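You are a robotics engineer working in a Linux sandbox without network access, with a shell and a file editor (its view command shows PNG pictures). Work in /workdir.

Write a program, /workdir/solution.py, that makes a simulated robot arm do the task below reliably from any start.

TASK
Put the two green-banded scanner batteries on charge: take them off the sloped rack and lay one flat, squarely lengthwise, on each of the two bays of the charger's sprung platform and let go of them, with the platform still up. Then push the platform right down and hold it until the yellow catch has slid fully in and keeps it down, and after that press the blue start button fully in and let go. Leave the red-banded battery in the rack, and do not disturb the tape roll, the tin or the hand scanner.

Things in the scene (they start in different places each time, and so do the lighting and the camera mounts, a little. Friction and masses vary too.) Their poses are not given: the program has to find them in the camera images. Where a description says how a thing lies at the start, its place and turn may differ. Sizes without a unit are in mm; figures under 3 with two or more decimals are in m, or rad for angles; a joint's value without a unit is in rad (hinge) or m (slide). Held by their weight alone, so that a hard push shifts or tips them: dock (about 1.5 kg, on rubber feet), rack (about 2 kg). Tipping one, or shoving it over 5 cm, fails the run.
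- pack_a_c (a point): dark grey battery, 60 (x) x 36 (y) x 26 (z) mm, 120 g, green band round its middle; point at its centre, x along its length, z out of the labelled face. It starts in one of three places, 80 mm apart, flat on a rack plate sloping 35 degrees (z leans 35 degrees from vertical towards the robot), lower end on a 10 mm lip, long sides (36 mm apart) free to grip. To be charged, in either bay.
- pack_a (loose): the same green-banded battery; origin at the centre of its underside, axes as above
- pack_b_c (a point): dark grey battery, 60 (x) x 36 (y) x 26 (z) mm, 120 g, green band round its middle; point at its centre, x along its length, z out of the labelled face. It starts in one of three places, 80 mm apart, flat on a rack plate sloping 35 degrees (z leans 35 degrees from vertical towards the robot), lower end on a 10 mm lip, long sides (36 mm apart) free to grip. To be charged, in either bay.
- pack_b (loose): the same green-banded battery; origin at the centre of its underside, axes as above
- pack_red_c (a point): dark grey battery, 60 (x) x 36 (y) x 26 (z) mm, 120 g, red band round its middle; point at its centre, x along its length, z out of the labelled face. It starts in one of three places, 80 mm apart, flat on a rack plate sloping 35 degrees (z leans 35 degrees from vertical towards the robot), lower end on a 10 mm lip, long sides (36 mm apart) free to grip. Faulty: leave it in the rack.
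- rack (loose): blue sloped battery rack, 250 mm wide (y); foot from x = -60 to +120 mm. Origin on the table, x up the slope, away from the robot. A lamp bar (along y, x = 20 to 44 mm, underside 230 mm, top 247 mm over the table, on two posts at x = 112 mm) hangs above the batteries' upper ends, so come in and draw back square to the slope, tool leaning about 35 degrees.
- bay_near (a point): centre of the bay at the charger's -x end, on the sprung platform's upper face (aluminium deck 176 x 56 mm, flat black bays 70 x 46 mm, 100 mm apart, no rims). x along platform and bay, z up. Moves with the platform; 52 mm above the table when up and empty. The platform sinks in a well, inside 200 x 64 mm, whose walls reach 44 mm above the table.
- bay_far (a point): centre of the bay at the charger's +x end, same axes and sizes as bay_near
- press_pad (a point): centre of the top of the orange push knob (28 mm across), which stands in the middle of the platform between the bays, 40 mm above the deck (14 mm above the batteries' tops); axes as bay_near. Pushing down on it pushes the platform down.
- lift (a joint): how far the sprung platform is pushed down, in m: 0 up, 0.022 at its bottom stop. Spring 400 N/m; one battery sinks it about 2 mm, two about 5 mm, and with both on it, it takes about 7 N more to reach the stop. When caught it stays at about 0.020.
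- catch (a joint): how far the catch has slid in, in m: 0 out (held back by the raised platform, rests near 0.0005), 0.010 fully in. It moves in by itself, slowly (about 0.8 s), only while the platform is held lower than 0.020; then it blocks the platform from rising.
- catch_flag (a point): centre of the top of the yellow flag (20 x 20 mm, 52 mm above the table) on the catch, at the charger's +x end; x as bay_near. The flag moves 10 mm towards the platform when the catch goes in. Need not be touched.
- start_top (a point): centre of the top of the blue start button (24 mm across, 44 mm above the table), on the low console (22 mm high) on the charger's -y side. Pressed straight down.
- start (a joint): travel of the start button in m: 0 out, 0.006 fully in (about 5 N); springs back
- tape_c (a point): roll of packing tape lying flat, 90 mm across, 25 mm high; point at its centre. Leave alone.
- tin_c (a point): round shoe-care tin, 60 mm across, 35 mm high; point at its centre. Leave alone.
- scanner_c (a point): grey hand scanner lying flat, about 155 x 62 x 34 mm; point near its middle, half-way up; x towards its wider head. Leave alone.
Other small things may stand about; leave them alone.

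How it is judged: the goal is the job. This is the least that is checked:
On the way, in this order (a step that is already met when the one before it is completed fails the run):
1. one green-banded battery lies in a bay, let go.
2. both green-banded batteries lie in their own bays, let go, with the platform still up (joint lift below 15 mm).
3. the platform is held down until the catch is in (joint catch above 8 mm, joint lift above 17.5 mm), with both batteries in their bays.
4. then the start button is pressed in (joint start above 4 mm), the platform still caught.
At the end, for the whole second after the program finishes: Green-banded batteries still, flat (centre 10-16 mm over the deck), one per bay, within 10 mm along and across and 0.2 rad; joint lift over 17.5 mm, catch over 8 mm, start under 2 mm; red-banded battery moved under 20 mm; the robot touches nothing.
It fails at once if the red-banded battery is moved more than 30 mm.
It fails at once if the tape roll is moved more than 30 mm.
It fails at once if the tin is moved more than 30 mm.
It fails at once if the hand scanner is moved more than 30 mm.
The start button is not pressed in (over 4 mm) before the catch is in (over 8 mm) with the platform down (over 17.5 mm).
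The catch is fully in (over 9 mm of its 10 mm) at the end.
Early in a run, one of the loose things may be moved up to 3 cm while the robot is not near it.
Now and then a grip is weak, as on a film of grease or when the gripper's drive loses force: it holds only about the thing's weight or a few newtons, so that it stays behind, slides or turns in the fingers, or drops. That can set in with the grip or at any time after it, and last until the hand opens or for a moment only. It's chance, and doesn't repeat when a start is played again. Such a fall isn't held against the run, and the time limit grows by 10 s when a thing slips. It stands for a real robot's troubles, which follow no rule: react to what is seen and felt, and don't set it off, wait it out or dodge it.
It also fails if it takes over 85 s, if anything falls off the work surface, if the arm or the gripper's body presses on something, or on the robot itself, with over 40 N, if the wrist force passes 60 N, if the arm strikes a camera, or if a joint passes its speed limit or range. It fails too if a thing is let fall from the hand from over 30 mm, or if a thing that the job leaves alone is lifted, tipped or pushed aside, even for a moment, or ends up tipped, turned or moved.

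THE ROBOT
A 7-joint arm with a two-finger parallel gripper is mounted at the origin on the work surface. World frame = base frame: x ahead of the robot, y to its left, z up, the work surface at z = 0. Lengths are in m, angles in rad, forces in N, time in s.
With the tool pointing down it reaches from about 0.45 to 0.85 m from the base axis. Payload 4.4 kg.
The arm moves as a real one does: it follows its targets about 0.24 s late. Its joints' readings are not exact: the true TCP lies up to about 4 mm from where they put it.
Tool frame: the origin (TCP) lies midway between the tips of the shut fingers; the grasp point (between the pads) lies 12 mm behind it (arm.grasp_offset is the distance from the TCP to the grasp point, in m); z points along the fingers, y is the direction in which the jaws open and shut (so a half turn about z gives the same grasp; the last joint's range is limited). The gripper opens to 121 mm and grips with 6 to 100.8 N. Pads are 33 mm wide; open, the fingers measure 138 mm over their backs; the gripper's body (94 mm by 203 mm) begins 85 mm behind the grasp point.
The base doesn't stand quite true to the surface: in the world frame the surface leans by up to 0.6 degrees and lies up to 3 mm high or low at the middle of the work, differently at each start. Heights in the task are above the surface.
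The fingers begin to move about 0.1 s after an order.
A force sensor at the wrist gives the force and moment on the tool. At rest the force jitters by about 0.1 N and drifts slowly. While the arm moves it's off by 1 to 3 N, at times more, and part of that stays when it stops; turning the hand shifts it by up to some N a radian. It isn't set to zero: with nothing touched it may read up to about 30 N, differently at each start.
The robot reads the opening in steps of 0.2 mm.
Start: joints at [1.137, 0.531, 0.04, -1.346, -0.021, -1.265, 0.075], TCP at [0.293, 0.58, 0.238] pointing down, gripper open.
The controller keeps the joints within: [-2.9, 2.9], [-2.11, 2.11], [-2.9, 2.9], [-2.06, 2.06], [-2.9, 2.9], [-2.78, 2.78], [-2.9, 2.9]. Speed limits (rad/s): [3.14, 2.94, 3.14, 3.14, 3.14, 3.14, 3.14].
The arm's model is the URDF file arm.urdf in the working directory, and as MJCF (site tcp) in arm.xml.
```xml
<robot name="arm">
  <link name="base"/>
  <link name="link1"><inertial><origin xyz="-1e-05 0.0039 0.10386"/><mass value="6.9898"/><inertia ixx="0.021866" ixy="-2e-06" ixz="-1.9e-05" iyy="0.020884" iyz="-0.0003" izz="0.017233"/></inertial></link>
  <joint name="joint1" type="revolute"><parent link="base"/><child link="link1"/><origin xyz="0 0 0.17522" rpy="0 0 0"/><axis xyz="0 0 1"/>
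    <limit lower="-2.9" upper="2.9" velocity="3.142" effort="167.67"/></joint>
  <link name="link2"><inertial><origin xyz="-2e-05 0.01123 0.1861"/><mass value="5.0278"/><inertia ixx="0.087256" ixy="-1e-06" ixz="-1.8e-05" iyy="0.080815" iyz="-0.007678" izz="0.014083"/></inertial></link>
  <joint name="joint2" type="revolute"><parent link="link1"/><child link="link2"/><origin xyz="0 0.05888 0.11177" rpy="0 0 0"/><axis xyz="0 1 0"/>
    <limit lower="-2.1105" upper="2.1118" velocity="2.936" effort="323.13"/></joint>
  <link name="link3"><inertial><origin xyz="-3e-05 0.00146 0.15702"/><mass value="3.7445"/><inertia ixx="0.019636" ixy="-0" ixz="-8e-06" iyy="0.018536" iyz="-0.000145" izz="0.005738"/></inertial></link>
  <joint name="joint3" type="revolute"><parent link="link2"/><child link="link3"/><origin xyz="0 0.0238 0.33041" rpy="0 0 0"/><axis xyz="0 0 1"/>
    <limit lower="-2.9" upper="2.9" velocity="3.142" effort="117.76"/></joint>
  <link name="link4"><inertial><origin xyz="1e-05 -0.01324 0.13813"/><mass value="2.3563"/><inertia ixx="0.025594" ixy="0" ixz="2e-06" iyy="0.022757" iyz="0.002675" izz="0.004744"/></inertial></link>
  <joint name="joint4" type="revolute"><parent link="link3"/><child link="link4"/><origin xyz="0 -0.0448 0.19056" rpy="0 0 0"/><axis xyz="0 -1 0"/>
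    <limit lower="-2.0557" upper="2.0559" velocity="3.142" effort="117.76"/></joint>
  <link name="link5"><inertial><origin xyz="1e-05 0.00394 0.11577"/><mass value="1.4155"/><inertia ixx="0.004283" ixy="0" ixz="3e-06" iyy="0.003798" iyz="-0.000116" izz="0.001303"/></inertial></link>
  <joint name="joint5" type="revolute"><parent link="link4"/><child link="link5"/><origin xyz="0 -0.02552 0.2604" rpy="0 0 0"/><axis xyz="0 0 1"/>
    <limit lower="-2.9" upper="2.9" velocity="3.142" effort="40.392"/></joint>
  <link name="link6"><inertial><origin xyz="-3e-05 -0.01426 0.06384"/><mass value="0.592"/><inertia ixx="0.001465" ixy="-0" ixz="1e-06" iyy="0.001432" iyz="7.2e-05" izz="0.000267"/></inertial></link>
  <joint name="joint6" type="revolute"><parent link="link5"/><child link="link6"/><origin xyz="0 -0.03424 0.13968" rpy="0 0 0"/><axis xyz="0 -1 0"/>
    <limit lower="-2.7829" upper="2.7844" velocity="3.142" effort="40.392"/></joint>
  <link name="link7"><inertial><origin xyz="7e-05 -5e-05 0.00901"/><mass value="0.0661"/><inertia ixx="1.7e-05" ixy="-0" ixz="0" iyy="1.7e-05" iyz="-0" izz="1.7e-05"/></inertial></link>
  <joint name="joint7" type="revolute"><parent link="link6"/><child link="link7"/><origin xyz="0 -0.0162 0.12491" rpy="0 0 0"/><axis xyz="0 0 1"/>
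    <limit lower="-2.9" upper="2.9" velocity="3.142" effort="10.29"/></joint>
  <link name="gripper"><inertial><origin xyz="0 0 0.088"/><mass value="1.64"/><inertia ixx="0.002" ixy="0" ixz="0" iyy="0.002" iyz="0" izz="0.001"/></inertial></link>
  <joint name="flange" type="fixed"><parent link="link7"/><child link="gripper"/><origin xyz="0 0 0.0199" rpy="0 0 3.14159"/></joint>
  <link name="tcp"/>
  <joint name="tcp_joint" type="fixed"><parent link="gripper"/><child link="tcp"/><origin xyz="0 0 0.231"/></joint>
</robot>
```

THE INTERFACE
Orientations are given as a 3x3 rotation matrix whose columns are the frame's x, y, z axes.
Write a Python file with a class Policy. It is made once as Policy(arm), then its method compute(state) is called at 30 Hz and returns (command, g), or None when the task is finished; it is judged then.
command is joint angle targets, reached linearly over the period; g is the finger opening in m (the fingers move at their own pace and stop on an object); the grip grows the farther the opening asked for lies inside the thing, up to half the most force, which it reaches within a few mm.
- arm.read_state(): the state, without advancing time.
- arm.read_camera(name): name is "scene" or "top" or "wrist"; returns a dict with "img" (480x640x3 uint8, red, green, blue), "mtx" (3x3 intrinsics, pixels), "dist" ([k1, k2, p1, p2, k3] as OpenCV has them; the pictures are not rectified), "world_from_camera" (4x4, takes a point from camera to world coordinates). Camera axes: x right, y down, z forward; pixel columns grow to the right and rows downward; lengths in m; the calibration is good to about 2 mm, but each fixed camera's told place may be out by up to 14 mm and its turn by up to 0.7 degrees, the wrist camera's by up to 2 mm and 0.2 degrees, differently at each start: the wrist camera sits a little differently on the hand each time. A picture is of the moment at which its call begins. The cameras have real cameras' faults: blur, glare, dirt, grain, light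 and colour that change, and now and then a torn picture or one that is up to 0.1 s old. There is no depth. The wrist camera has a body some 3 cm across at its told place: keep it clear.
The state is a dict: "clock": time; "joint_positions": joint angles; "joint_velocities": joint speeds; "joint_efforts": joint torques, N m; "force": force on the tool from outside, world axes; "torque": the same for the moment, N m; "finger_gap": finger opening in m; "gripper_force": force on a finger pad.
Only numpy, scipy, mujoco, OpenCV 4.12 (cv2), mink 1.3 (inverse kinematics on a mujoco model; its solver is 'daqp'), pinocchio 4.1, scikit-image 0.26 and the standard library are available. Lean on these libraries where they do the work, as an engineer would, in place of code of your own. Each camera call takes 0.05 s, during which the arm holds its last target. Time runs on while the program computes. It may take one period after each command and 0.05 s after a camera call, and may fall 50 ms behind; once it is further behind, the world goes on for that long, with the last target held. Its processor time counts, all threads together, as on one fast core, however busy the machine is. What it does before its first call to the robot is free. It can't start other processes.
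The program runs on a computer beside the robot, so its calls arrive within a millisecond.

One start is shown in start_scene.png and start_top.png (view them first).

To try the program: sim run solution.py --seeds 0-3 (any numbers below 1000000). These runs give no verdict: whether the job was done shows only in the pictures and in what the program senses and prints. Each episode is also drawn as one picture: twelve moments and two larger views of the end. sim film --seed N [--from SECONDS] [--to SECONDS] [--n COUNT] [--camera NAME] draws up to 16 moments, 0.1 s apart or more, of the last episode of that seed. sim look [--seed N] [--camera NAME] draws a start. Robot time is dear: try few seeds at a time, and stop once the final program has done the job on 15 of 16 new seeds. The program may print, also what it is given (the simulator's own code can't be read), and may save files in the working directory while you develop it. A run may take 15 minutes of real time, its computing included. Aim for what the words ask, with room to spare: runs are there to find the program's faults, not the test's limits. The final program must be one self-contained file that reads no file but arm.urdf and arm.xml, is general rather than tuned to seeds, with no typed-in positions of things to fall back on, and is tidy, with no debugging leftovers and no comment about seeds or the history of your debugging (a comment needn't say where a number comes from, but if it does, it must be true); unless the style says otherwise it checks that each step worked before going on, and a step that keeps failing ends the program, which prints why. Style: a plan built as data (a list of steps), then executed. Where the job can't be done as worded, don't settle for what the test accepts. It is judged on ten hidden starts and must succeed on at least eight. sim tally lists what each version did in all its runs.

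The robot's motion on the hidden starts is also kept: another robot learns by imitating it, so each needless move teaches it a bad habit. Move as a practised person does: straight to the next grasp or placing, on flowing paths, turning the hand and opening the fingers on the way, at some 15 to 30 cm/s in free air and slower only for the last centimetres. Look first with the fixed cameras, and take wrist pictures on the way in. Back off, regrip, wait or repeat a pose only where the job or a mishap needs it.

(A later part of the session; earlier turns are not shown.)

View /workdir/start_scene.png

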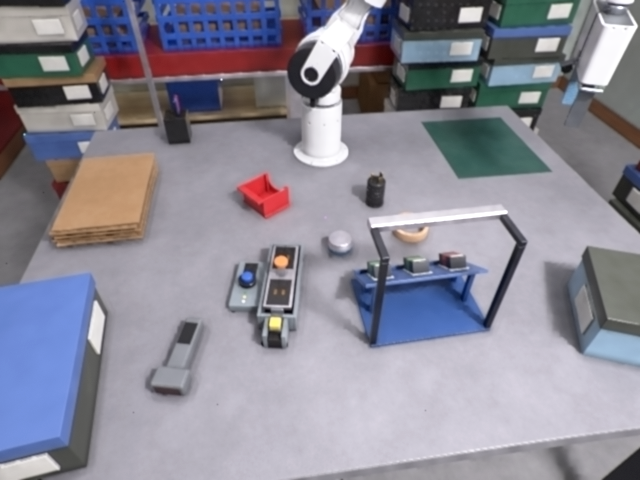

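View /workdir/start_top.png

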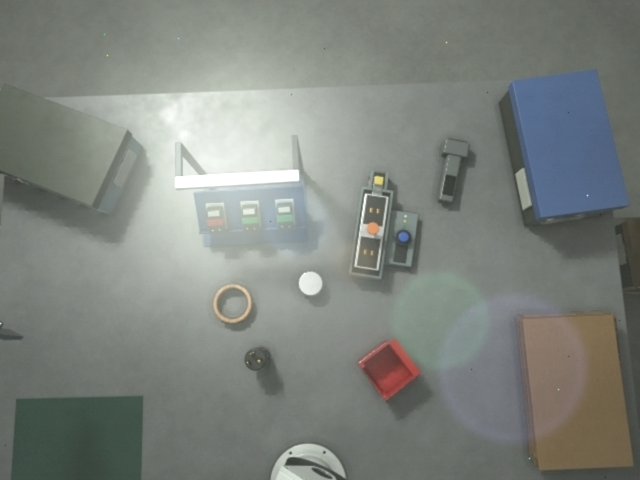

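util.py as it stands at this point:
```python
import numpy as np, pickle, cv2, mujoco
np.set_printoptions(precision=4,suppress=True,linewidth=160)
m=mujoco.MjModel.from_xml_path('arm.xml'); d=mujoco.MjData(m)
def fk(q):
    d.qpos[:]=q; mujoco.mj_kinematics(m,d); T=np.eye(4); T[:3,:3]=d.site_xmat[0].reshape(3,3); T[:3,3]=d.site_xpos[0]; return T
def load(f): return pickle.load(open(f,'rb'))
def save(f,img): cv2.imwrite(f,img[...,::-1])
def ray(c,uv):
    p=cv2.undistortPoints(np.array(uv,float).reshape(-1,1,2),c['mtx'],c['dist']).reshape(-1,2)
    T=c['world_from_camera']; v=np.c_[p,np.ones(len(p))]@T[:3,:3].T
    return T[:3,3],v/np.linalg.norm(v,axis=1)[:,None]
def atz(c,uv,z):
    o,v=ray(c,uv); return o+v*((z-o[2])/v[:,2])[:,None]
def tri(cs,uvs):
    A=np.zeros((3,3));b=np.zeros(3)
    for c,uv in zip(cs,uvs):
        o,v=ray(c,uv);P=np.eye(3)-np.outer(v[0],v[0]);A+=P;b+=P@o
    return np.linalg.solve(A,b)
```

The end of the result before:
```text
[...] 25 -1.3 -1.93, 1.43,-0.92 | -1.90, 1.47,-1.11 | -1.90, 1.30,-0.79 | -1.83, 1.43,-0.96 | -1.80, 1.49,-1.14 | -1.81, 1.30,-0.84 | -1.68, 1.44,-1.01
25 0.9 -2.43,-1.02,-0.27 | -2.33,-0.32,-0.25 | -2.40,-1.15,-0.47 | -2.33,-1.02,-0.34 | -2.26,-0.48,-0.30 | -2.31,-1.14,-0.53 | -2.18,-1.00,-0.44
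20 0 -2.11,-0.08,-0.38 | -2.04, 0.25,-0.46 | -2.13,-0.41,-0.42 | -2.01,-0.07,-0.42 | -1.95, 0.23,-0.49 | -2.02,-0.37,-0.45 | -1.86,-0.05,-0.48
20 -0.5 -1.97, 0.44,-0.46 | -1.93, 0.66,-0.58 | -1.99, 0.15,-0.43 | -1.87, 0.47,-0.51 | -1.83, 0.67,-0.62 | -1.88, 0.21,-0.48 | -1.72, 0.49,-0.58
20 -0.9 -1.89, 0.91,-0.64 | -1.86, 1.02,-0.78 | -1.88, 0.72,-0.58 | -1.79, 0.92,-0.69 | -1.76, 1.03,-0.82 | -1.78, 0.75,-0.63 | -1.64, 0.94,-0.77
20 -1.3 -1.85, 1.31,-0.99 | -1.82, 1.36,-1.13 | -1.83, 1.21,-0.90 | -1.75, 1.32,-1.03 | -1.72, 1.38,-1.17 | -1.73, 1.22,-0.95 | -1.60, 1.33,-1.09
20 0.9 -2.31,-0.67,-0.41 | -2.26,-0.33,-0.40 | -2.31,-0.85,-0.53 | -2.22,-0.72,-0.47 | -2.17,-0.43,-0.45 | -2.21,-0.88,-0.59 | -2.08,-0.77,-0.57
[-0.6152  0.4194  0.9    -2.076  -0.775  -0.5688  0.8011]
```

```bash
cd /workdir; cat > probe1.py <<'E'
import numpy as np, pickle, time, os, cv2, mujoco, mink
from scipy.spatial.transform import Rotation as Ro
def tool(yaw,lean): return Ro.from_euler('ZY',[yaw,-lean]).as_matrix()@np.diag([1,-1,-1])
def atz(c,uv,z):
    p=cv2.undistortPoints(np.array(uv,float).reshape(-1,1,2),c['mtx'],c['dist']).reshape(-1,2)
    T=c['world_from_camera']; v=np.c_[p,np.ones(len(p))]@T[:3,:3].T
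    return (T[:3,3]+v*((z-T[2,3])/v[:,2])[:,None])[0]
def blobs(c,mask,z,lo,hi):
    n,l,st,ce=cv2.connectedComponentsWithStats(mask.astype(np.uint8))
    P=[atz(c,ce[i],z) for i in range(1,n) if lo<st[i,4]<hi]
    return [p for p in P if .4<p[0]<.8 and abs(p[1])<.4]
class Policy:
    def __init__(s, arm):
        s.arm=arm; s.m=mujoco.MjModel.from_xml_path('arm.xml'); s.c=mink.Configuration(s.m)
        s.ft=mink.FrameTask('tcp','site',1,.3,lm_damping=1e-3); s.pt=mink.PostureTask(s.m,cost=np.array([0,0,.02,0,0,0,0])+1e-4)
        s.lim=[mink.ConfigurationLimit(s.m,min_distance_from_limits=.03)]
        s.g=s.run(); s.log=[]; s.pics=[]; s.open=.121
    def compute(s, st):
        s.st=st
        try: next(s.g)
        except StopIteration:
            f=f'data/p1_{int(abs(s.f0[0])*1e4)}.pkl'; print(f); pickle.dump((s.log,s.pics),open(f,'wb')); return None
        s.log.append((st,s.c.q.copy())); return s.c.q.copy(), s.open
    def move(s,goal,T,pics=0):
        a=s.p.copy(); q3=s.c.q[2]; N=int(T*30)
        for i in range(1,N+1):
            u=i/N; u=u**3*(10-15*u+6*u*u); s.p=a+(np.array(goal)-a)*u
            s.ft.set_target(mink.SE3.from_rotation_and_translation(mink.SO3.from_matrix(tool(*s.p[3:])),s.p[:3]))
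            q=s.c.q.copy(); q[2]=q3+(-.9-q3)*u; s.pt.set_target(q)
            for _ in range(3): s.c.integrate_inplace(mink.solve_ik(s.c,[s.ft,s.pt],1,'daqp',1e-6,limits=s.lim),1)
            if pics and i%pics==0: s.pic('mv')
            yield
    def pic(s,tag,cam='wrist'):
        st=s.arm.read_state(); c=s.arm.read_camera(cam); c['st']=st; c['tag']=tag; c['cam']=cam; s.pics.append(c); return c
    def still(s,tag):
        for _ in range(15): yield
        s.pic(tag); yield
        s.pic(tag); yield
    def run(s):
        s.f0=s.st['force']; s.c.update(s.st['joint_positions']); T=s.c.get_transform_frame_to_world('tcp','site').as_matrix()
        s.p=np.r_[T[:3,3],np.arctan2(T[1,0],T[0,0]),0]
        t=s.pic('top','top'); s.pic('scene','scene')
        lab=cv2.cvtColor(cv2.GaussianBlur(t['img'],(0,0),1),cv2.COLOR_RGB2LAB).astype(float)-128
        G=sorted(blobs(t,lab[...,1]<-17,.095,25,400),key=lambda p:-p[1]); print(G)
        K=blobs(t,(lab[...,1]>14)&(lab[...,2]>25),.092,50,300); K=[k for k in K if k[1]<0][0]
        F=blobs(t,(lab[...,1]<5)&(lab[...,2]>30),.052,30,300); F=[k for k in F if k[1]<0][0]; print(K,F)
        d=G[0]-G[1]; yaw=np.arctan2(-d[0],d[1]); n=-tool(yaw,np.radians(35))[:,2]; L=np.radians(30)
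        s.open=.07
        yield from s.move(np.r_[G[0]+n*.14,yaw,L],2.5,10); yield from s.still('r14')
        yield from s.move(np.r_[G[0]+n*.05,yaw,L],.8); yield from s.still('r5')
        yield from s.move(np.r_[G[1]+n*.08,yaw,L],1); yield from s.still('r8')
        yaw=np.arctan2(*(F-K)[1::-1])
        yield from s.move(np.r_[K+[0,0,.12],yaw,0],1.8,10); yield from s.still('c12')
        s.open=0
        yield from s.move(np.r_[K+[0,0,.03],yaw,0],.8); yield from s.still('c3')
        s.pic('top','top'); s.pic('scene','scene')
E
sim run probe1.py --seeds 1-2; ls pics
```

```text
seed 1: stopped at 0.10 s: the program stopped with an error, or used up its computing time (0.1 s)
  peaks (forces smoothed over 0.04 s; joint_speed as a share of its limit): {'wrist_N': 0.02, 'joint_speed': 0.0}
  printed:
    Traceback (most recent call last):
      File "/workdir/probe1.py", line 20, in compute
        try: next(s.g)
             ~~~~^^^^^
      File "/workdir/probe1.py", line 45, in run
        K=blobs(t,(lab[...,1]>14)&(lab[...,2]>25),.092,50,300); K=[k for k in K if k[1]<0][0]
                                                                  ~~~~~~~~~~~~~~~~~~~~~~~~^^^
    IndexError: list index out of range
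    [array([0.62226135, 0.21643581, 0.095     ]), array([0.64919791, 0.06054654, 0.095     ])]
seed 2: ran (12.33 s)
  peaks (forces smoothed over 0.04 s; joint_speed as a share of its limit): {'wrist_N': 1.32, 'joint_speed': 0.3}
  printed:
    [array([0.6070138 , 0.28595764, 0.095     ]), array([0.61892803, 0.20637093, 0.095     ])]
    [ 0.54761224 -0.14923249  0.092     ] [ 0.67062084 -0.1744031   0.052     ]
    data/p1_2405.pkl
seed 2 drawn, picture: /workdir/pics/film_12_2.png
2 run
film_12_2.png
look_1.png
look_2.png
look_3.png
look_4.png
look_5.png
look_6.png
look_7.png
```

```bash
cd /workdir; python -c "
from util import *
log,P=load('data/p1_2405.pkl')
print([(i,p['tag']) for i,p in enumerate(P)])
I=[p['img'] for p in P if p['tag'] in('r14','r5','r8','c12','c3')][::2]+[P[7]['img']]
save('m.png',np.vstack([np.hstack(I[i:i+2]) for i in (0,2,4)]))
t=np.array([s['clock'] for s,_ in log]);Q=np.array([s['joint_positions'] for s,_ in log]);C=np.array([c for _,c in log])
for i in list(range(0,110,4)): print(round(t[i],3),C[i,[0,2,4,6]],Q[i,[0,2,4,6]],log[i][0]['force'],log[i][0]['finger_gap'])
for p in P:
  if p['cam']=='wrist': X=np.linalg.inv(fk(p['st']['joint_positions']))@p['world_from_camera']; print(p['tag'],X[:3,3],X[:3,2])
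"
```

View /workdir/m.png

View /workdir/pics/film_12_2.png

```text
[(0, 'top'), (1, 'scene'), (2, 'mv'), (3, 'mv'), (4, 'mv'), (5, 'mv'), (6, 'mv'), (7, 'mv'), (8, 'mv'), (9, 'r14'), (10, 'r14'), (11, 'r5'), (12, 'r5'), (13, 'r8'), (14, 'r8'), (15, 'mv'), (16, 'mv'), (17, 'mv'), (18, 'mv'), (19, 'mv'), (20, 'c12'), (21, 'c12'), (22, 'c3'), (23, 'c3'), (24, 'top'), (25, 'scene')]
0.0 [ 1.1374  0.0404 -0.0214  0.0756] [ 1.1373  0.0404 -0.0213  0.0754] [-0.2405 -2.2598 -8.917 ] 0.121044
0.233 [ 1.1375  0.0379 -0.0202  0.0757] [ 1.1373  0.0404 -0.0213  0.0754] [-0.3055 -2.2564 -8.9725] 0.119196
0.367 [ 1.1382  0.0269 -0.0148  0.0766] [ 1.1373  0.0403 -0.0213  0.0754] [-0.7232 -2.1426 -8.9535] 0.100562
0.55 [ 1.14    0.0033 -0.0034  0.0785] [ 1.1373  0.0332 -0.0179  0.076 ] [-0.1561 -2.     -8.3918] 0.07315
0.683 [ 1.1439 -0.0353  0.0141  0.0817] [ 1.1382  0.021  -0.0117  0.077 ] [-0.2417 -1.5235 -8.5548] 0.070224
0.867 [ 1.1512 -0.0891  0.0366  0.0869] [ 1.142  -0.0166  0.0057  0.0802] [ 0.1527 -2.5832 -8.9048] 0.07007000000000001
1.0 [ 1.1632 -0.157   0.0621  0.0947] [ 1.146  -0.0515  0.0205  0.0833] [-0.4744 -1.2985 -7.834 ] 0.07007000000000001
1.133 [ 1.1807 -0.2367  0.0884  0.1061] [ 1.1536 -0.0992  0.0403  0.0884] [-0.5651 -2.5345 -7.8895] 0.07007000000000001
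1.317 [ 1.2038 -0.325   0.114   0.1218] [ 1.1699 -0.187   0.0706  0.0992] [-0.6703 -4.4256 -9.2666] 0.07007000000000001
1.45 [ 1.2313 -0.4181  0.1386  0.1413] [ 1.1851 -0.2512  0.092   0.1095] [ -0.5254  -1.2875 -10.3764] 0.07007000000000001
1.633 [ 1.261  -0.5116  0.1636  0.1626] [ 1.2158 -0.3642  0.1237  0.1308] [ 0.5078 -3.0371 -9.9355] 0.07007000000000001
1.767 [ 1.2898 -0.6015  0.1923  0.1814] [ 1.238  -0.4395  0.1437  0.1465] [ 0.0799 -3.3258 -9.3948] 0.07007000000000001
1.9 [ 1.3147 -0.6837  0.2284  0.1924] [ 1.263  -0.5179  0.1669  0.1636] [-1.2984 -2.9977 -6.845 ] 0.07007000000000001
2.083 [ 1.3334 -0.7548  0.2736  0.1915] [ 1.2966 -0.6275  0.2052  0.1829] [ 0.2525 -3.3341 -9.3051] 0.07007000000000001
2.217 [ 1.3454 -0.8123  0.3243  0.1794] [ 1.3154 -0.6907  0.237   0.1888] [-0.6523 -1.6841 -9.709 ] 0.07007000000000001
2.4 [ 1.3519 -0.8547  0.3722  0.1615] [ 1.3362 -0.7749  0.2954  0.1838] [-1.6249 -2.6127 -8.8058] 0.07007000000000001
2.533 [ 1.3548 -0.8819  0.4084  0.1454] [ 1.3451 -0.8186  0.3342  0.1739] [-0.6857 -2.8617 -8.6086] 0.07007000000000001
2.667 [ 1.3559 -0.8957  0.4285  0.1358] [ 1.3506 -0.8521  0.3721  0.1602] [-1.4001 -2.6696 -9.3627] 0.07007000000000001
2.85 [ 1.3561 -0.8998  0.4346  0.1328] [ 1.3543 -0.8826  0.4105  0.144 ] [-1.0744 -2.5249 -9.1225] 0.07007000000000001
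2.983 [ 1.3561 -0.9     0.4349  0.1326] [ 1.3553 -0.8926  0.4247  0.1375] [-0.7719 -2.7977 -9.0246] 0.07007000000000001
3.117 [ 1.3561 -0.9     0.4349  0.1326] [ 1.3558 -0.8971  0.4312  0.1344] [-0.6274 -2.6602 -8.8934] 0.07007000000000001
3.25 [ 1.3561 -0.9     0.4349  0.1326] [ 1.356  -0.8988  0.4336  0.1332] [-0.779  -2.8076 -8.8504] 0.07007000000000001
3.383 [ 1.3561 -0.9     0.4349  0.1326] [ 1.3561 -0.8995  0.4345  0.1328] [-0.7351 -2.7687 -8.7862] 0.07007000000000001
3.617 [ 1.356  -0.9     0.4353  0.1323] [ 1.3561 -0.8999  0.4348  0.1326] [-0.755  -2.6203 -8.7293] 0.07007000000000001
3.75 [ 1.3452 -0.9     0.4696  0.0993] [ 1.3562 -0.9     0.4351  0.1323] [-0.7779 -2.6802 -8.5734] 0.07007000000000001
3.883 [ 1.3108 -0.9     0.5808 -0.007 ] [ 1.3543 -0.9001  0.4467  0.1205] [-1.5197 -2.446  -7.9267] 0.07007000000000001
4.017 [ 1.2645 -0.9     0.7324 -0.1501] [ 1.3385 -0.9001  0.5009  0.0684] [-1.0221 -2.3585 -8.6339] 0.07007000000000001
4.15 [ 1.2263 -0.9     0.8572 -0.2657] [ 1.3061 -0.9     0.6063 -0.0313] [-2.0864 -2.3738 -8.0597] 0.07007000000000001
mv [ 0.0787  0.0212 -0.2111] [-0.2398 -0.0009  0.9708]
mv [ 0.0787  0.0212 -0.2111] [-0.2397 -0.0009  0.9708]
mv [ 0.0787  0.0211 -0.211 ] [-0.2398 -0.0009  0.9708]
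mv [ 0.0787  0.0212 -0.2111] [-0.2397 -0.0009  0.9708]
mv [ 0.0787  0.0211 -0.2111] [-0.2397 -0.0009  0.9708]
mv [ 0.0787  0.0212 -0.2111] [-0.2397 -0.0009  0.9709]
mv [ 0.0787  0.0212 -0.2111] [-0.2397 -0.0009  0.9708]
r14 [ 0.0787  0.0211 -0.2111] [-0.2397 -0.0009  0.9708]
r14 [ 0.0787  0.0212 -0.2111] [-0.2397 -0.0009  0.9708]
r5 [ 0.0787  0.0212 -0.2111] [-0.2397 -0.0009  0.9708]
r5 [ 0.0787  0.0212 -0.2111] [-0.2397 -0.0009  0.9708]
r8 [ 0.0787  0.0212 -0.2111] [-0.2397 -0.0009  0.9708]
r8 [ 0.0787  0.0212 -0.2111] [-0.2397 -0.0009  0.9708]
mv [ 0.0787  0.0211 -0.2111] [-0.2397 -0.0009  0.9708]
mv [ 0.0787  0.0212 -0.2111] [-0.2397 -0.0009  0.9708]
mv [ 0.0787  0.0212 -0.211 ] [-0.2397 -0.0009  0.9708]
mv [ 0.0787  0.0212 -0.2111] [-0.2397 -0.0009  0.9708]
mv [ 0.0787  0.0212 -0.2111] [-0.2397 -0.0009  0.9708]
c12 [ 0.0787  0.0212 -0.2111] [-0.2397 -0.0009  0.9708]
c12 [ 0.0787  0.0212 -0.2111] [-0.2397 -0.0009  0.9708]
c3 [ 0.0787  0.0212 -0.2111] [-0.2398 -0.0009  0.9708]
c3 [ 0.0787  0.0212 -0.211 ] [-0.2398 -0.0009  0.9708]
```

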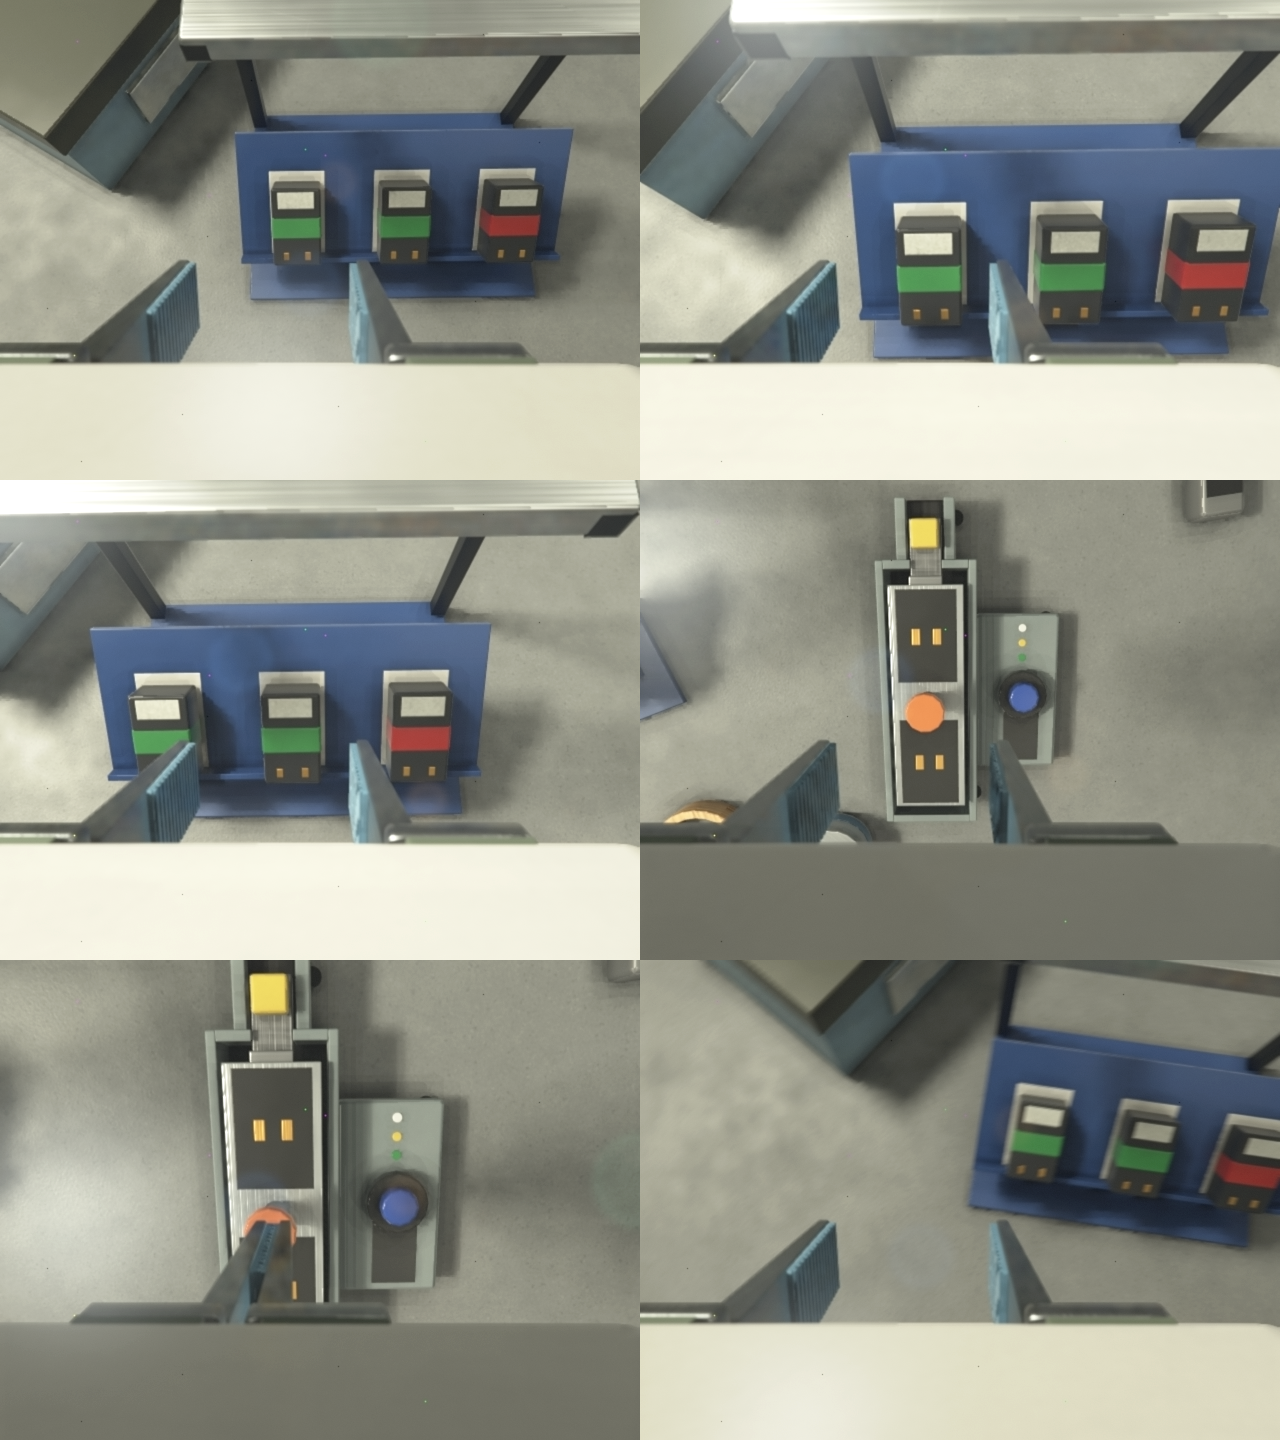

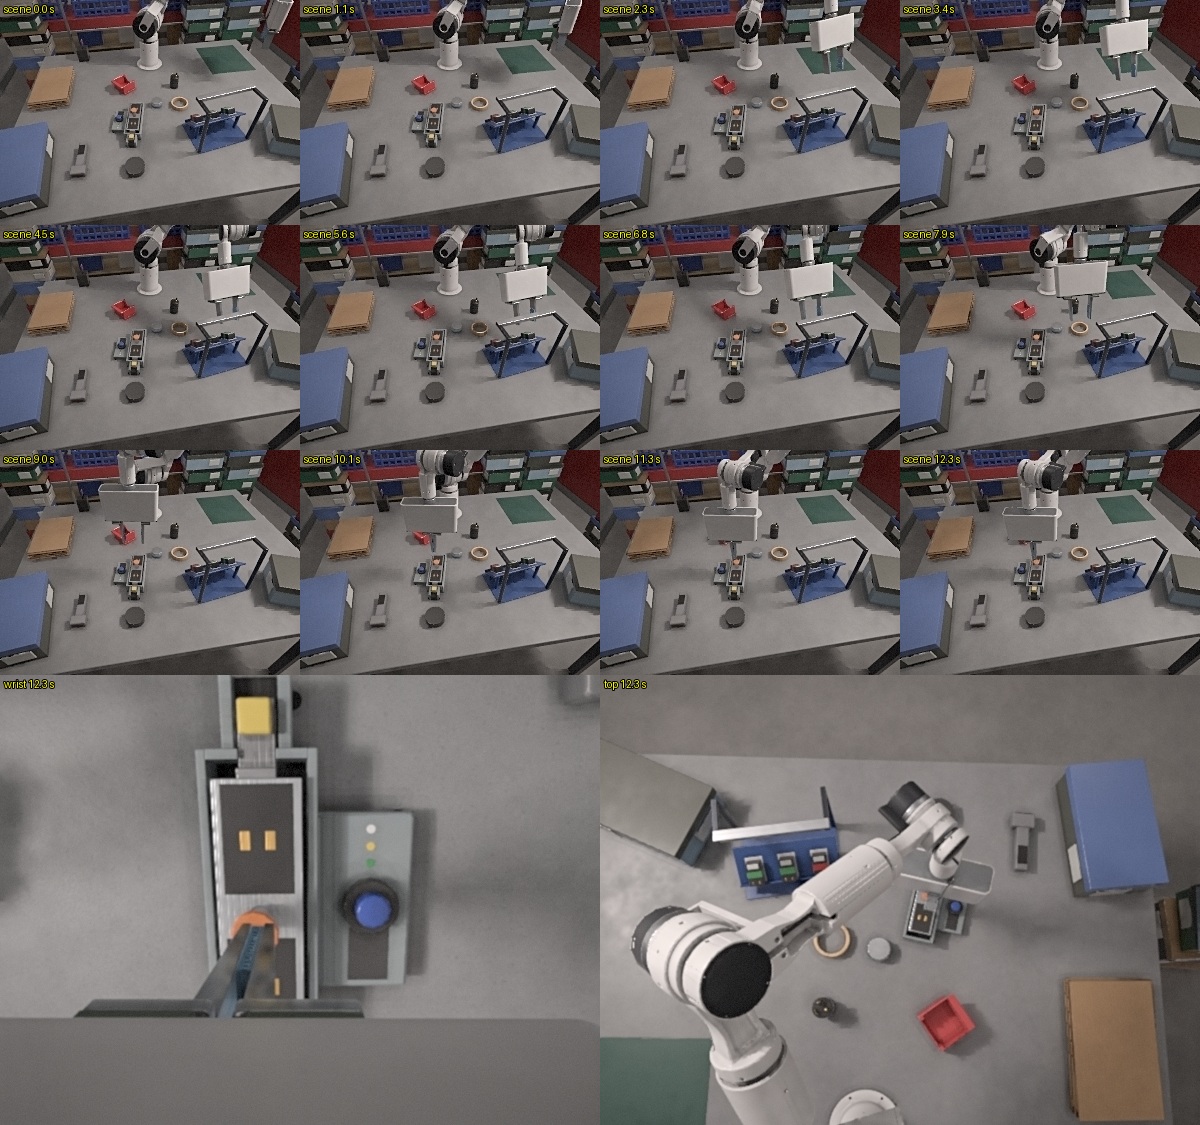

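```bash
cd /workdir; python -c "
from util import *
log,P=load('data/p1_2405.pkl')
z=lambda im,x,y,w,h,f:cv2.resize(im[y:y+h,x:x+w],None,fx=f,fy=f,interpolation=cv2.INTER_CUBIC)
save('m.png',np.vstack([z(P[11]['img'],240,190,380,150,4),z(P[13]['img'],100,180,380,150,4)]))
# ortho views of charger
def ortho(c,o,ex,ey,xr,yr,res=0.00025):
    X,Y=np.meshgrid(np.arange(xr[0],xr[1],res),np.arange(yr[1],yr[0],-res))
    Pw=o+X[...,None]*ex+Y[...,None]*ey;T=np.linalg.inv(c['world_from_camera']);p=Pw@T[:3,:3].T+T[:3,3];uv=(p@c['mtx'].T);uv=(uv[...,:2]/uv[...,2:]).astype(np.float32)
    return cv2.remap(c['img'],uv[...,0],uv[...,1],cv2.INTER_CUBIC)
a,b=P[20],P[22]
print('flag',F:=tri([a,b],[(284,52),(268,33)]),'btn',tri([a,b],[(383,217),(398,247)]),'farbay',tri([a,b],[(286,157),(273,170)]))
K=atz(a,(285,233),.092)[0];print(K, atz(a,(284,52),.052),atz(a,(383,217),.044),atz(a,(286,157),.052),atz(a,(289.5,282),.052))
F=atz(a,(284,52),.052)[0];ex=F-K;ex[2]=0;ex/=np.linalg.norm(ex);ey=np.cross([0,0,1],ex)
K[2]=.052
save('m2.png',np.vstack([ortho(c,K,ex,ey,(-.12,.18),(-.11,.05)) for c in (a,b)]))
print(tri([P[9],P[11],P[13]],[(404,227),(431,278),(290,260)]),tri([P[9],P[11],P[13]],[(510,225),(579,276),(420,259)]),tri([P[9],P[11]],[(296,228),(289,279)]))
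t=np.array([s['clock'] for s,_ in log]);Q=np.array([s['joint_positions'] for s,_ in log]);C=np.array([c for _,c in log])
print(np.c_[t,C[:,4],Q[:,4]][100:145])
"
```

View /workdir/m.png

View /workdir/m2.png

```text
flag [ 0.6664 -0.1685  0.0651] btn [ 0.5311 -0.2187  0.0365] farbay [ 0.5959 -0.1543  0.0595]
[ 0.5464 -0.1451  0.092 ] [[ 0.6685 -0.1686  0.052 ]] [[ 0.533  -0.2186  0.044 ]] [[ 0.5951 -0.1538  0.052 ]] [[ 0.4971 -0.1351  0.052 ]]
[0.6054 0.2015 0.0904] [0.6165 0.1245 0.0968] [0.5921 0.2795 0.0961]
[[3.8833 0.5808 0.4467]
 [3.9167 0.6175 0.4553]
 [3.95   0.6559 0.467 ]
 [3.9833 0.6945 0.4822]
 [4.0167 0.7324 0.5009]
 [4.05   0.7684 0.5231]
 [4.0833 0.8017 0.5483]
 [4.1167 0.8314 0.5763]
 [4.15   0.8572 0.6063]
 [4.1833 0.8785 0.6376]
 [4.2167 0.8954 0.6695]
 [4.25   0.9077 0.7011]
 [4.2833 0.916  0.7319]
 [4.3167 0.9206 0.761 ]
 [4.35   0.9224 0.7879]
 [4.3833 0.9227 0.8122]
 [4.4167 0.9227 0.8335]
 [4.45   0.9227 0.8517]
 [4.4833 0.9227 0.8668]
 [4.5167 0.9227 0.8791]
 [4.55   0.9227 0.8889]
 [4.5833 0.9227 0.8966]
 [4.6167 0.9227 0.9025]
 [4.65   0.9227 0.9072]
 [4.6833 0.9227 0.9108]
 [4.7167 0.9227 0.9136]
 [4.75   0.9227 0.9157]
 [4.7833 0.9227 0.9173]
 [4.8167 0.9227 0.9186]
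 [4.85   0.9227 0.9196]
 [4.8833 0.9227 0.9203]
 [4.9167 0.9227 0.9209]
 [5.     0.9227 0.9218]
 [5.0833 0.9227 0.9222]
 [5.1167 0.9227 0.9223]
 [5.15   0.9228 0.9224]
 [5.1833 0.923  0.9225]
 [5.2167 0.9233 0.9225]
 [5.25   0.9237 0.9226]
 [5.2833 0.9241 0.9227]
 [5.3167 0.9246 0.9227]
 [5.35   0.9251 0.9229]
 [5.3833 0.9257 0.9231]
 [5.4167 0.9262 0.9233]
 [5.45   0.9267 0.9236]]
```

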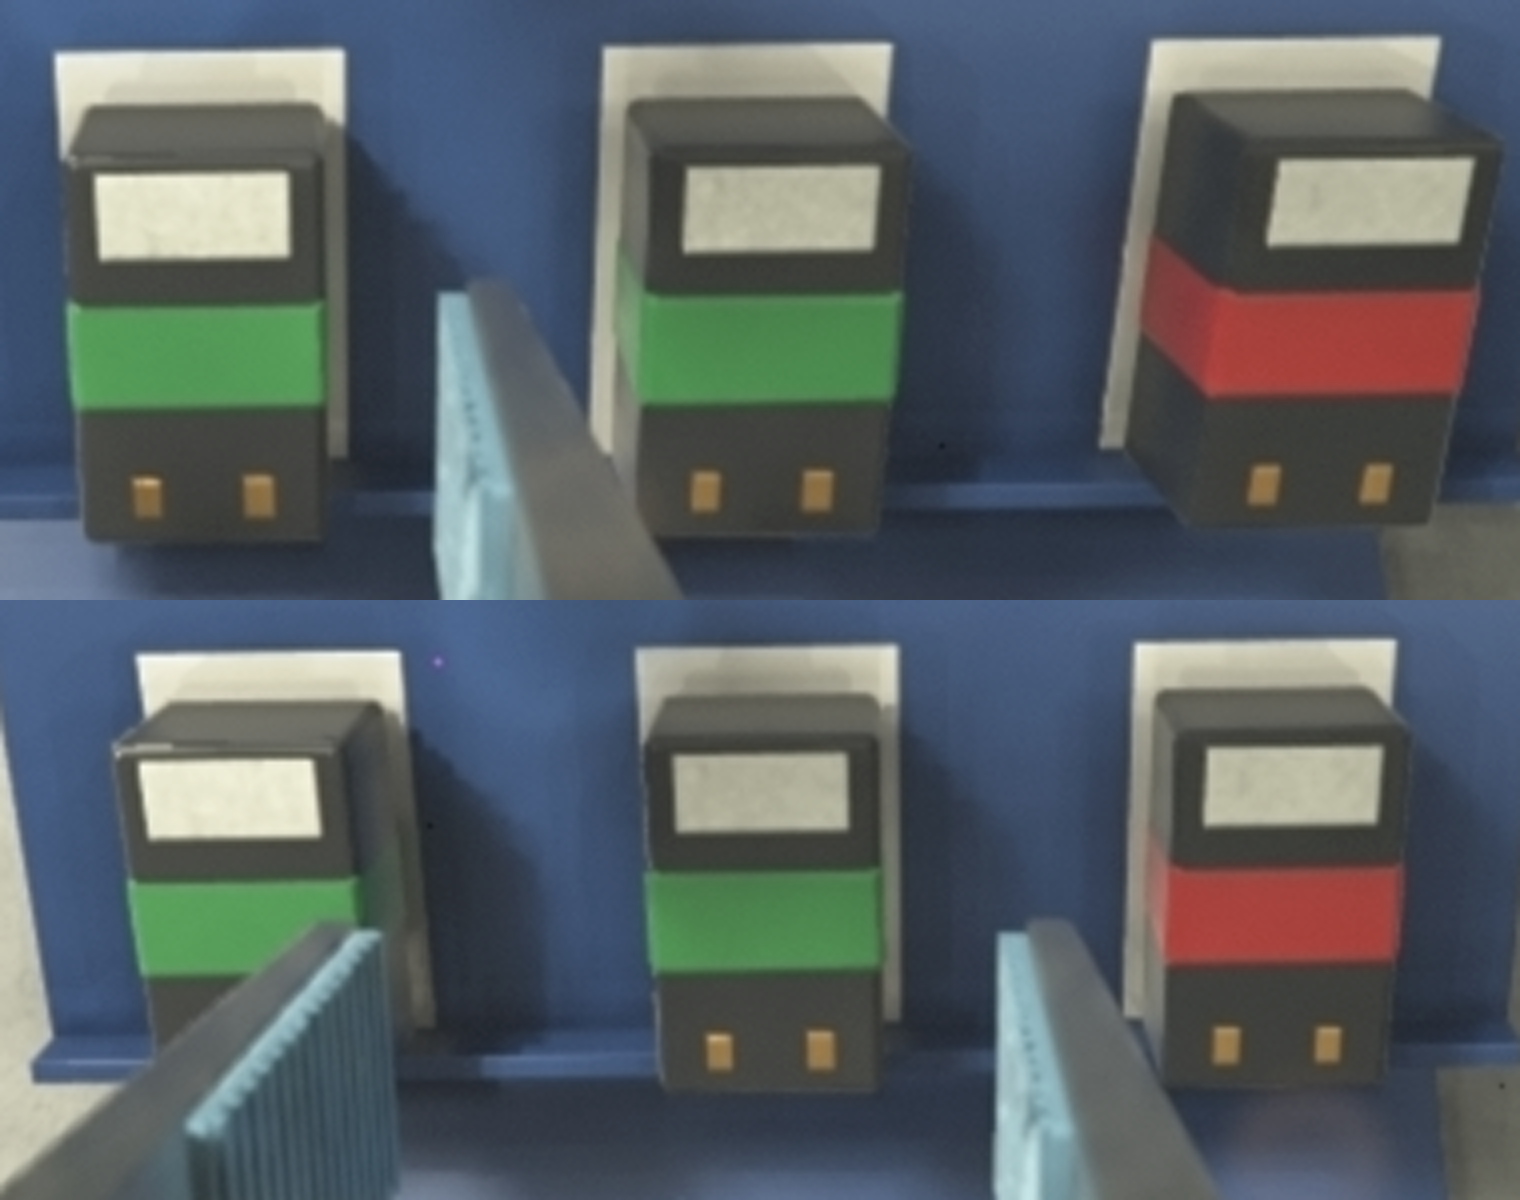

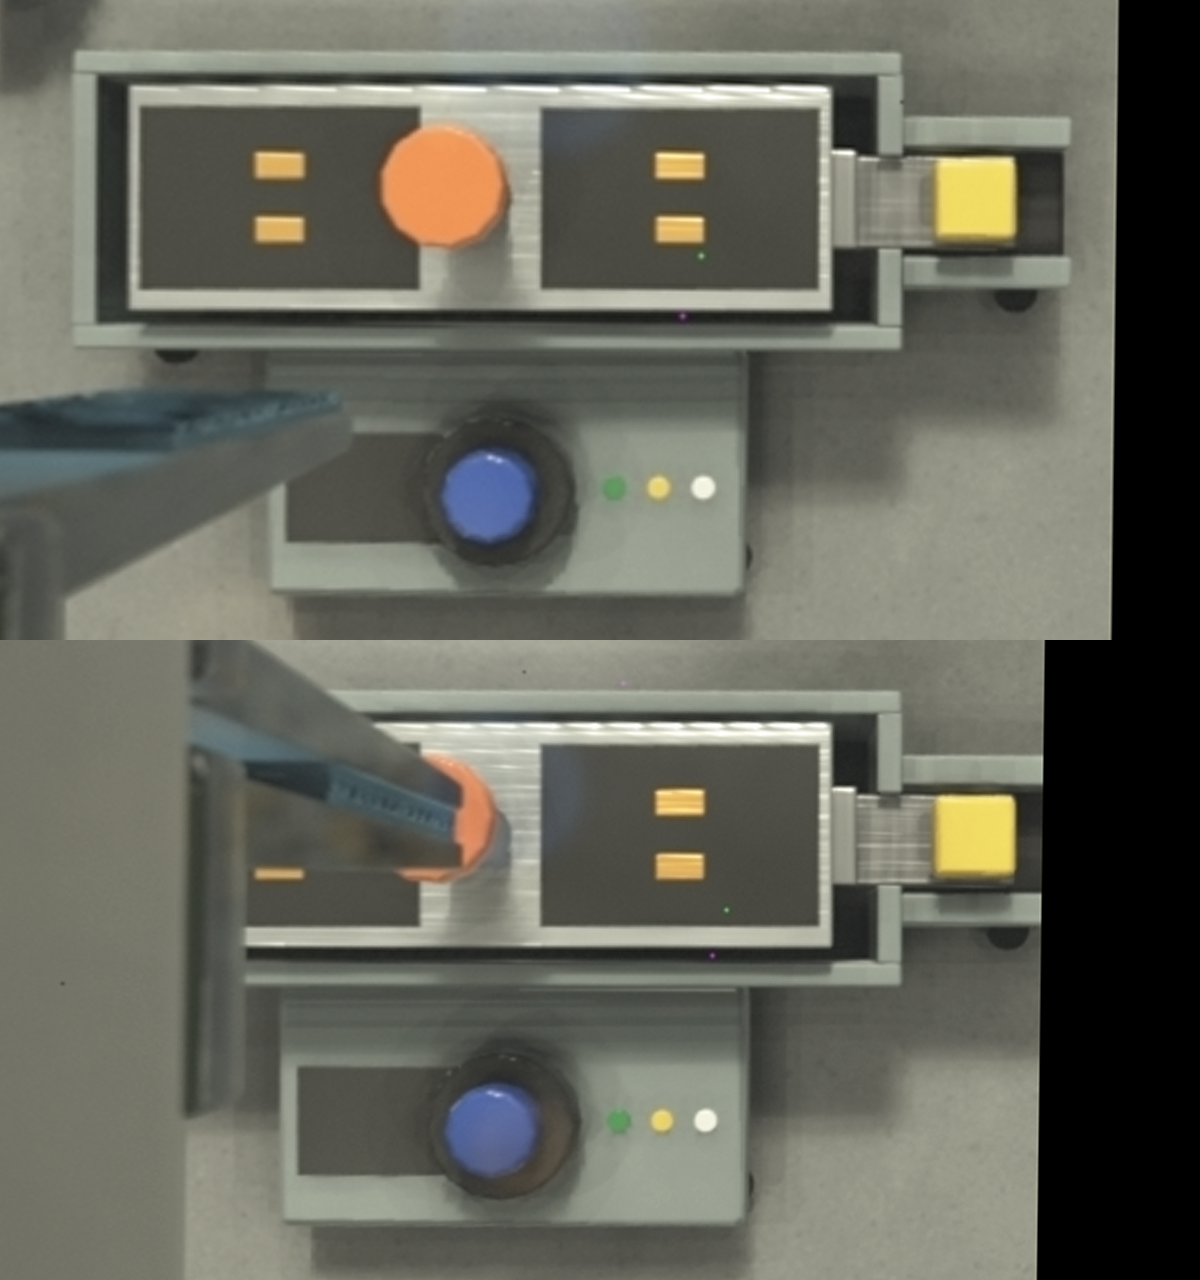

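```bash
cd /workdir; python -c "
from util import *
from scipy.spatial.transform import Rotation as Ro
log,P=load('data/p1_2405.pkl')
def ortho(c,o,ex,ey,xr,yr,res=0.0001):
    X,Y=np.meshgrid(np.arange(xr[0],xr[1],res),np.arange(yr[1],yr[0],-res))
    Pw=o+X[...,None]*ex+Y[...,None]*ey;T=np.linalg.inv(c['world_from_camera']);p=Pw@T[:3,:3].T+T[:3,3];uv=(p@c['mtx'].T);uv=(uv[...,:2]/uv[...,2:]).astype(np.float32)
    return cv2.remap(c['img'],uv[...,0],uv[...,1],cv2.INTER_CUBIC)
f=lambda u,v:(240+(u+.5)/4-.5,190+(v+.5)/4-.5)
g=lambda u,v:(100+(u+.5)/4-.5,180+(v-600+.5)/4-.5)
pts={'lab':[[(684,168),(880,165),(877,249),(682,253)],[(673,753),(849,751),(849,830),(675,833)]],'labR':[[(1279,159),(1476,156),(1465,242),(1267,246)],[(1205,747),(1383,744),(1380,824),(1203,828)]],'con':[[(705,491),(817,490),(1264,485),(1376,483)],[(720,1052),(821,1050),(1226,1045),(1328,1044)]],'band':[[(770,293),(765,402),(1345,290),(1335,395)],[(763,870),(765,970),(1283,866),(1283,962)]],'plate':[[(604,46),(892,42),(1152,39),(1441,36)],[(637,648),(899,645),(1134,643),(1396,639)]]}
X={k:np.array([tri([P[11],P[13]],[f(*a),g(*b)]) for a,b in zip(*v)]) for k,v in pts.items()}
ey=X['lab'].mean(0)-X['labR'].mean(0);print(np.linalg.norm(ey),ey);yaw=np.arctan2(-ey[0],ey[1]);R=Ro.from_euler('ZY',[yaw,-np.radians(35)]).as_matrix()
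o=X['band'][:2].mean(0);print(o,yaw)
for k in X:print(k,((X[k]-o)@R*1e3).round(1).tolist())
c=o-0.013*R[:,2];print('centre',c)
Rz=Ro.from_euler('Z',yaw).as_matrix()
for n,uv,z in [('bar under near',(320,52),.230),('bar top near',(320,33),.247)]: print(n,(atz(P[11],uv,z)-c)@Rz)
print('bar end',(atz(P[11],(90,27),.247)-c)@Rz,(atz(P[13],(630,25),.247)-c)@Rz)
print('foot',(atz(P[13],(462,333),.004)-c)@Rz,(atz(P[13],(166,137),.004)-c)@Rz)
for uv in [(92,148),(490,144),(108,299),(481,294)]:
  oo,v=ray(P[13],uv);pp=o-.026*R[:,2];s=(pp-oo)@R[:,2]/(v[0]@R[:,2]);print('plate',(oo+s*v[0]-c)@R)
save('m.png',ortho(P[11],o,R[:,0],R[:,1],(-.04,.04),(-.025,.025)))
"
```

View /workdir/m.png

```text
0.07993927496891746 [-0.0123  0.079  -0.0019]
[0.606  0.201  0.0886] 0.15479223886857282
lab [[26.8, 13.1, -0.5], [27.3, -13.4, 0.2], [15.7, -13.3, 2.6], [14.9, 13.1, 1.4]]
labR [[28.4, -66.6, 2.3], [28.6, -93.2, 2.3], [16.4, -93.5, 3.1], [15.6, -66.9, 2.2]]
con [[-22.4, 7.5, 0.1], [-22.0, -8.5, 0.6], [-21.2, -72.5, 1.4], [-21.1, -88.6, 1.3]]
band [[8.0, 0.0, -0.8], [-8.0, -0.0, 0.8], [8.4, -79.9, 0.1], [-7.3, -80.8, 0.8]]
plate [[37.2, 21.0, -25.6], [37.5, -21.3, -25.4], [38.0, -59.1, -24.4], [38.4, -101.0, -23.9]]
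centre [0.6133 0.2022 0.078 ]
bar under near [[0.0361 0.0626 0.152 ]]
bar top near [[0.0295 0.0627 0.169 ]]
bar end [[0.0318 0.1255 0.169 ]] [[ 0.0337 -0.1208  0.169 ]]
foot [[-0.0467 -0.1267 -0.074 ]] [[ 0.1205  0.1133 -0.074 ]]
plate [ 0.0649  0.1245 -0.013 ]
plate [ 0.0661 -0.1252 -0.013 ]
plate [-0.0399  0.1296 -0.013 ]
plate [-0.0377 -0.1302 -0.013 ]
```

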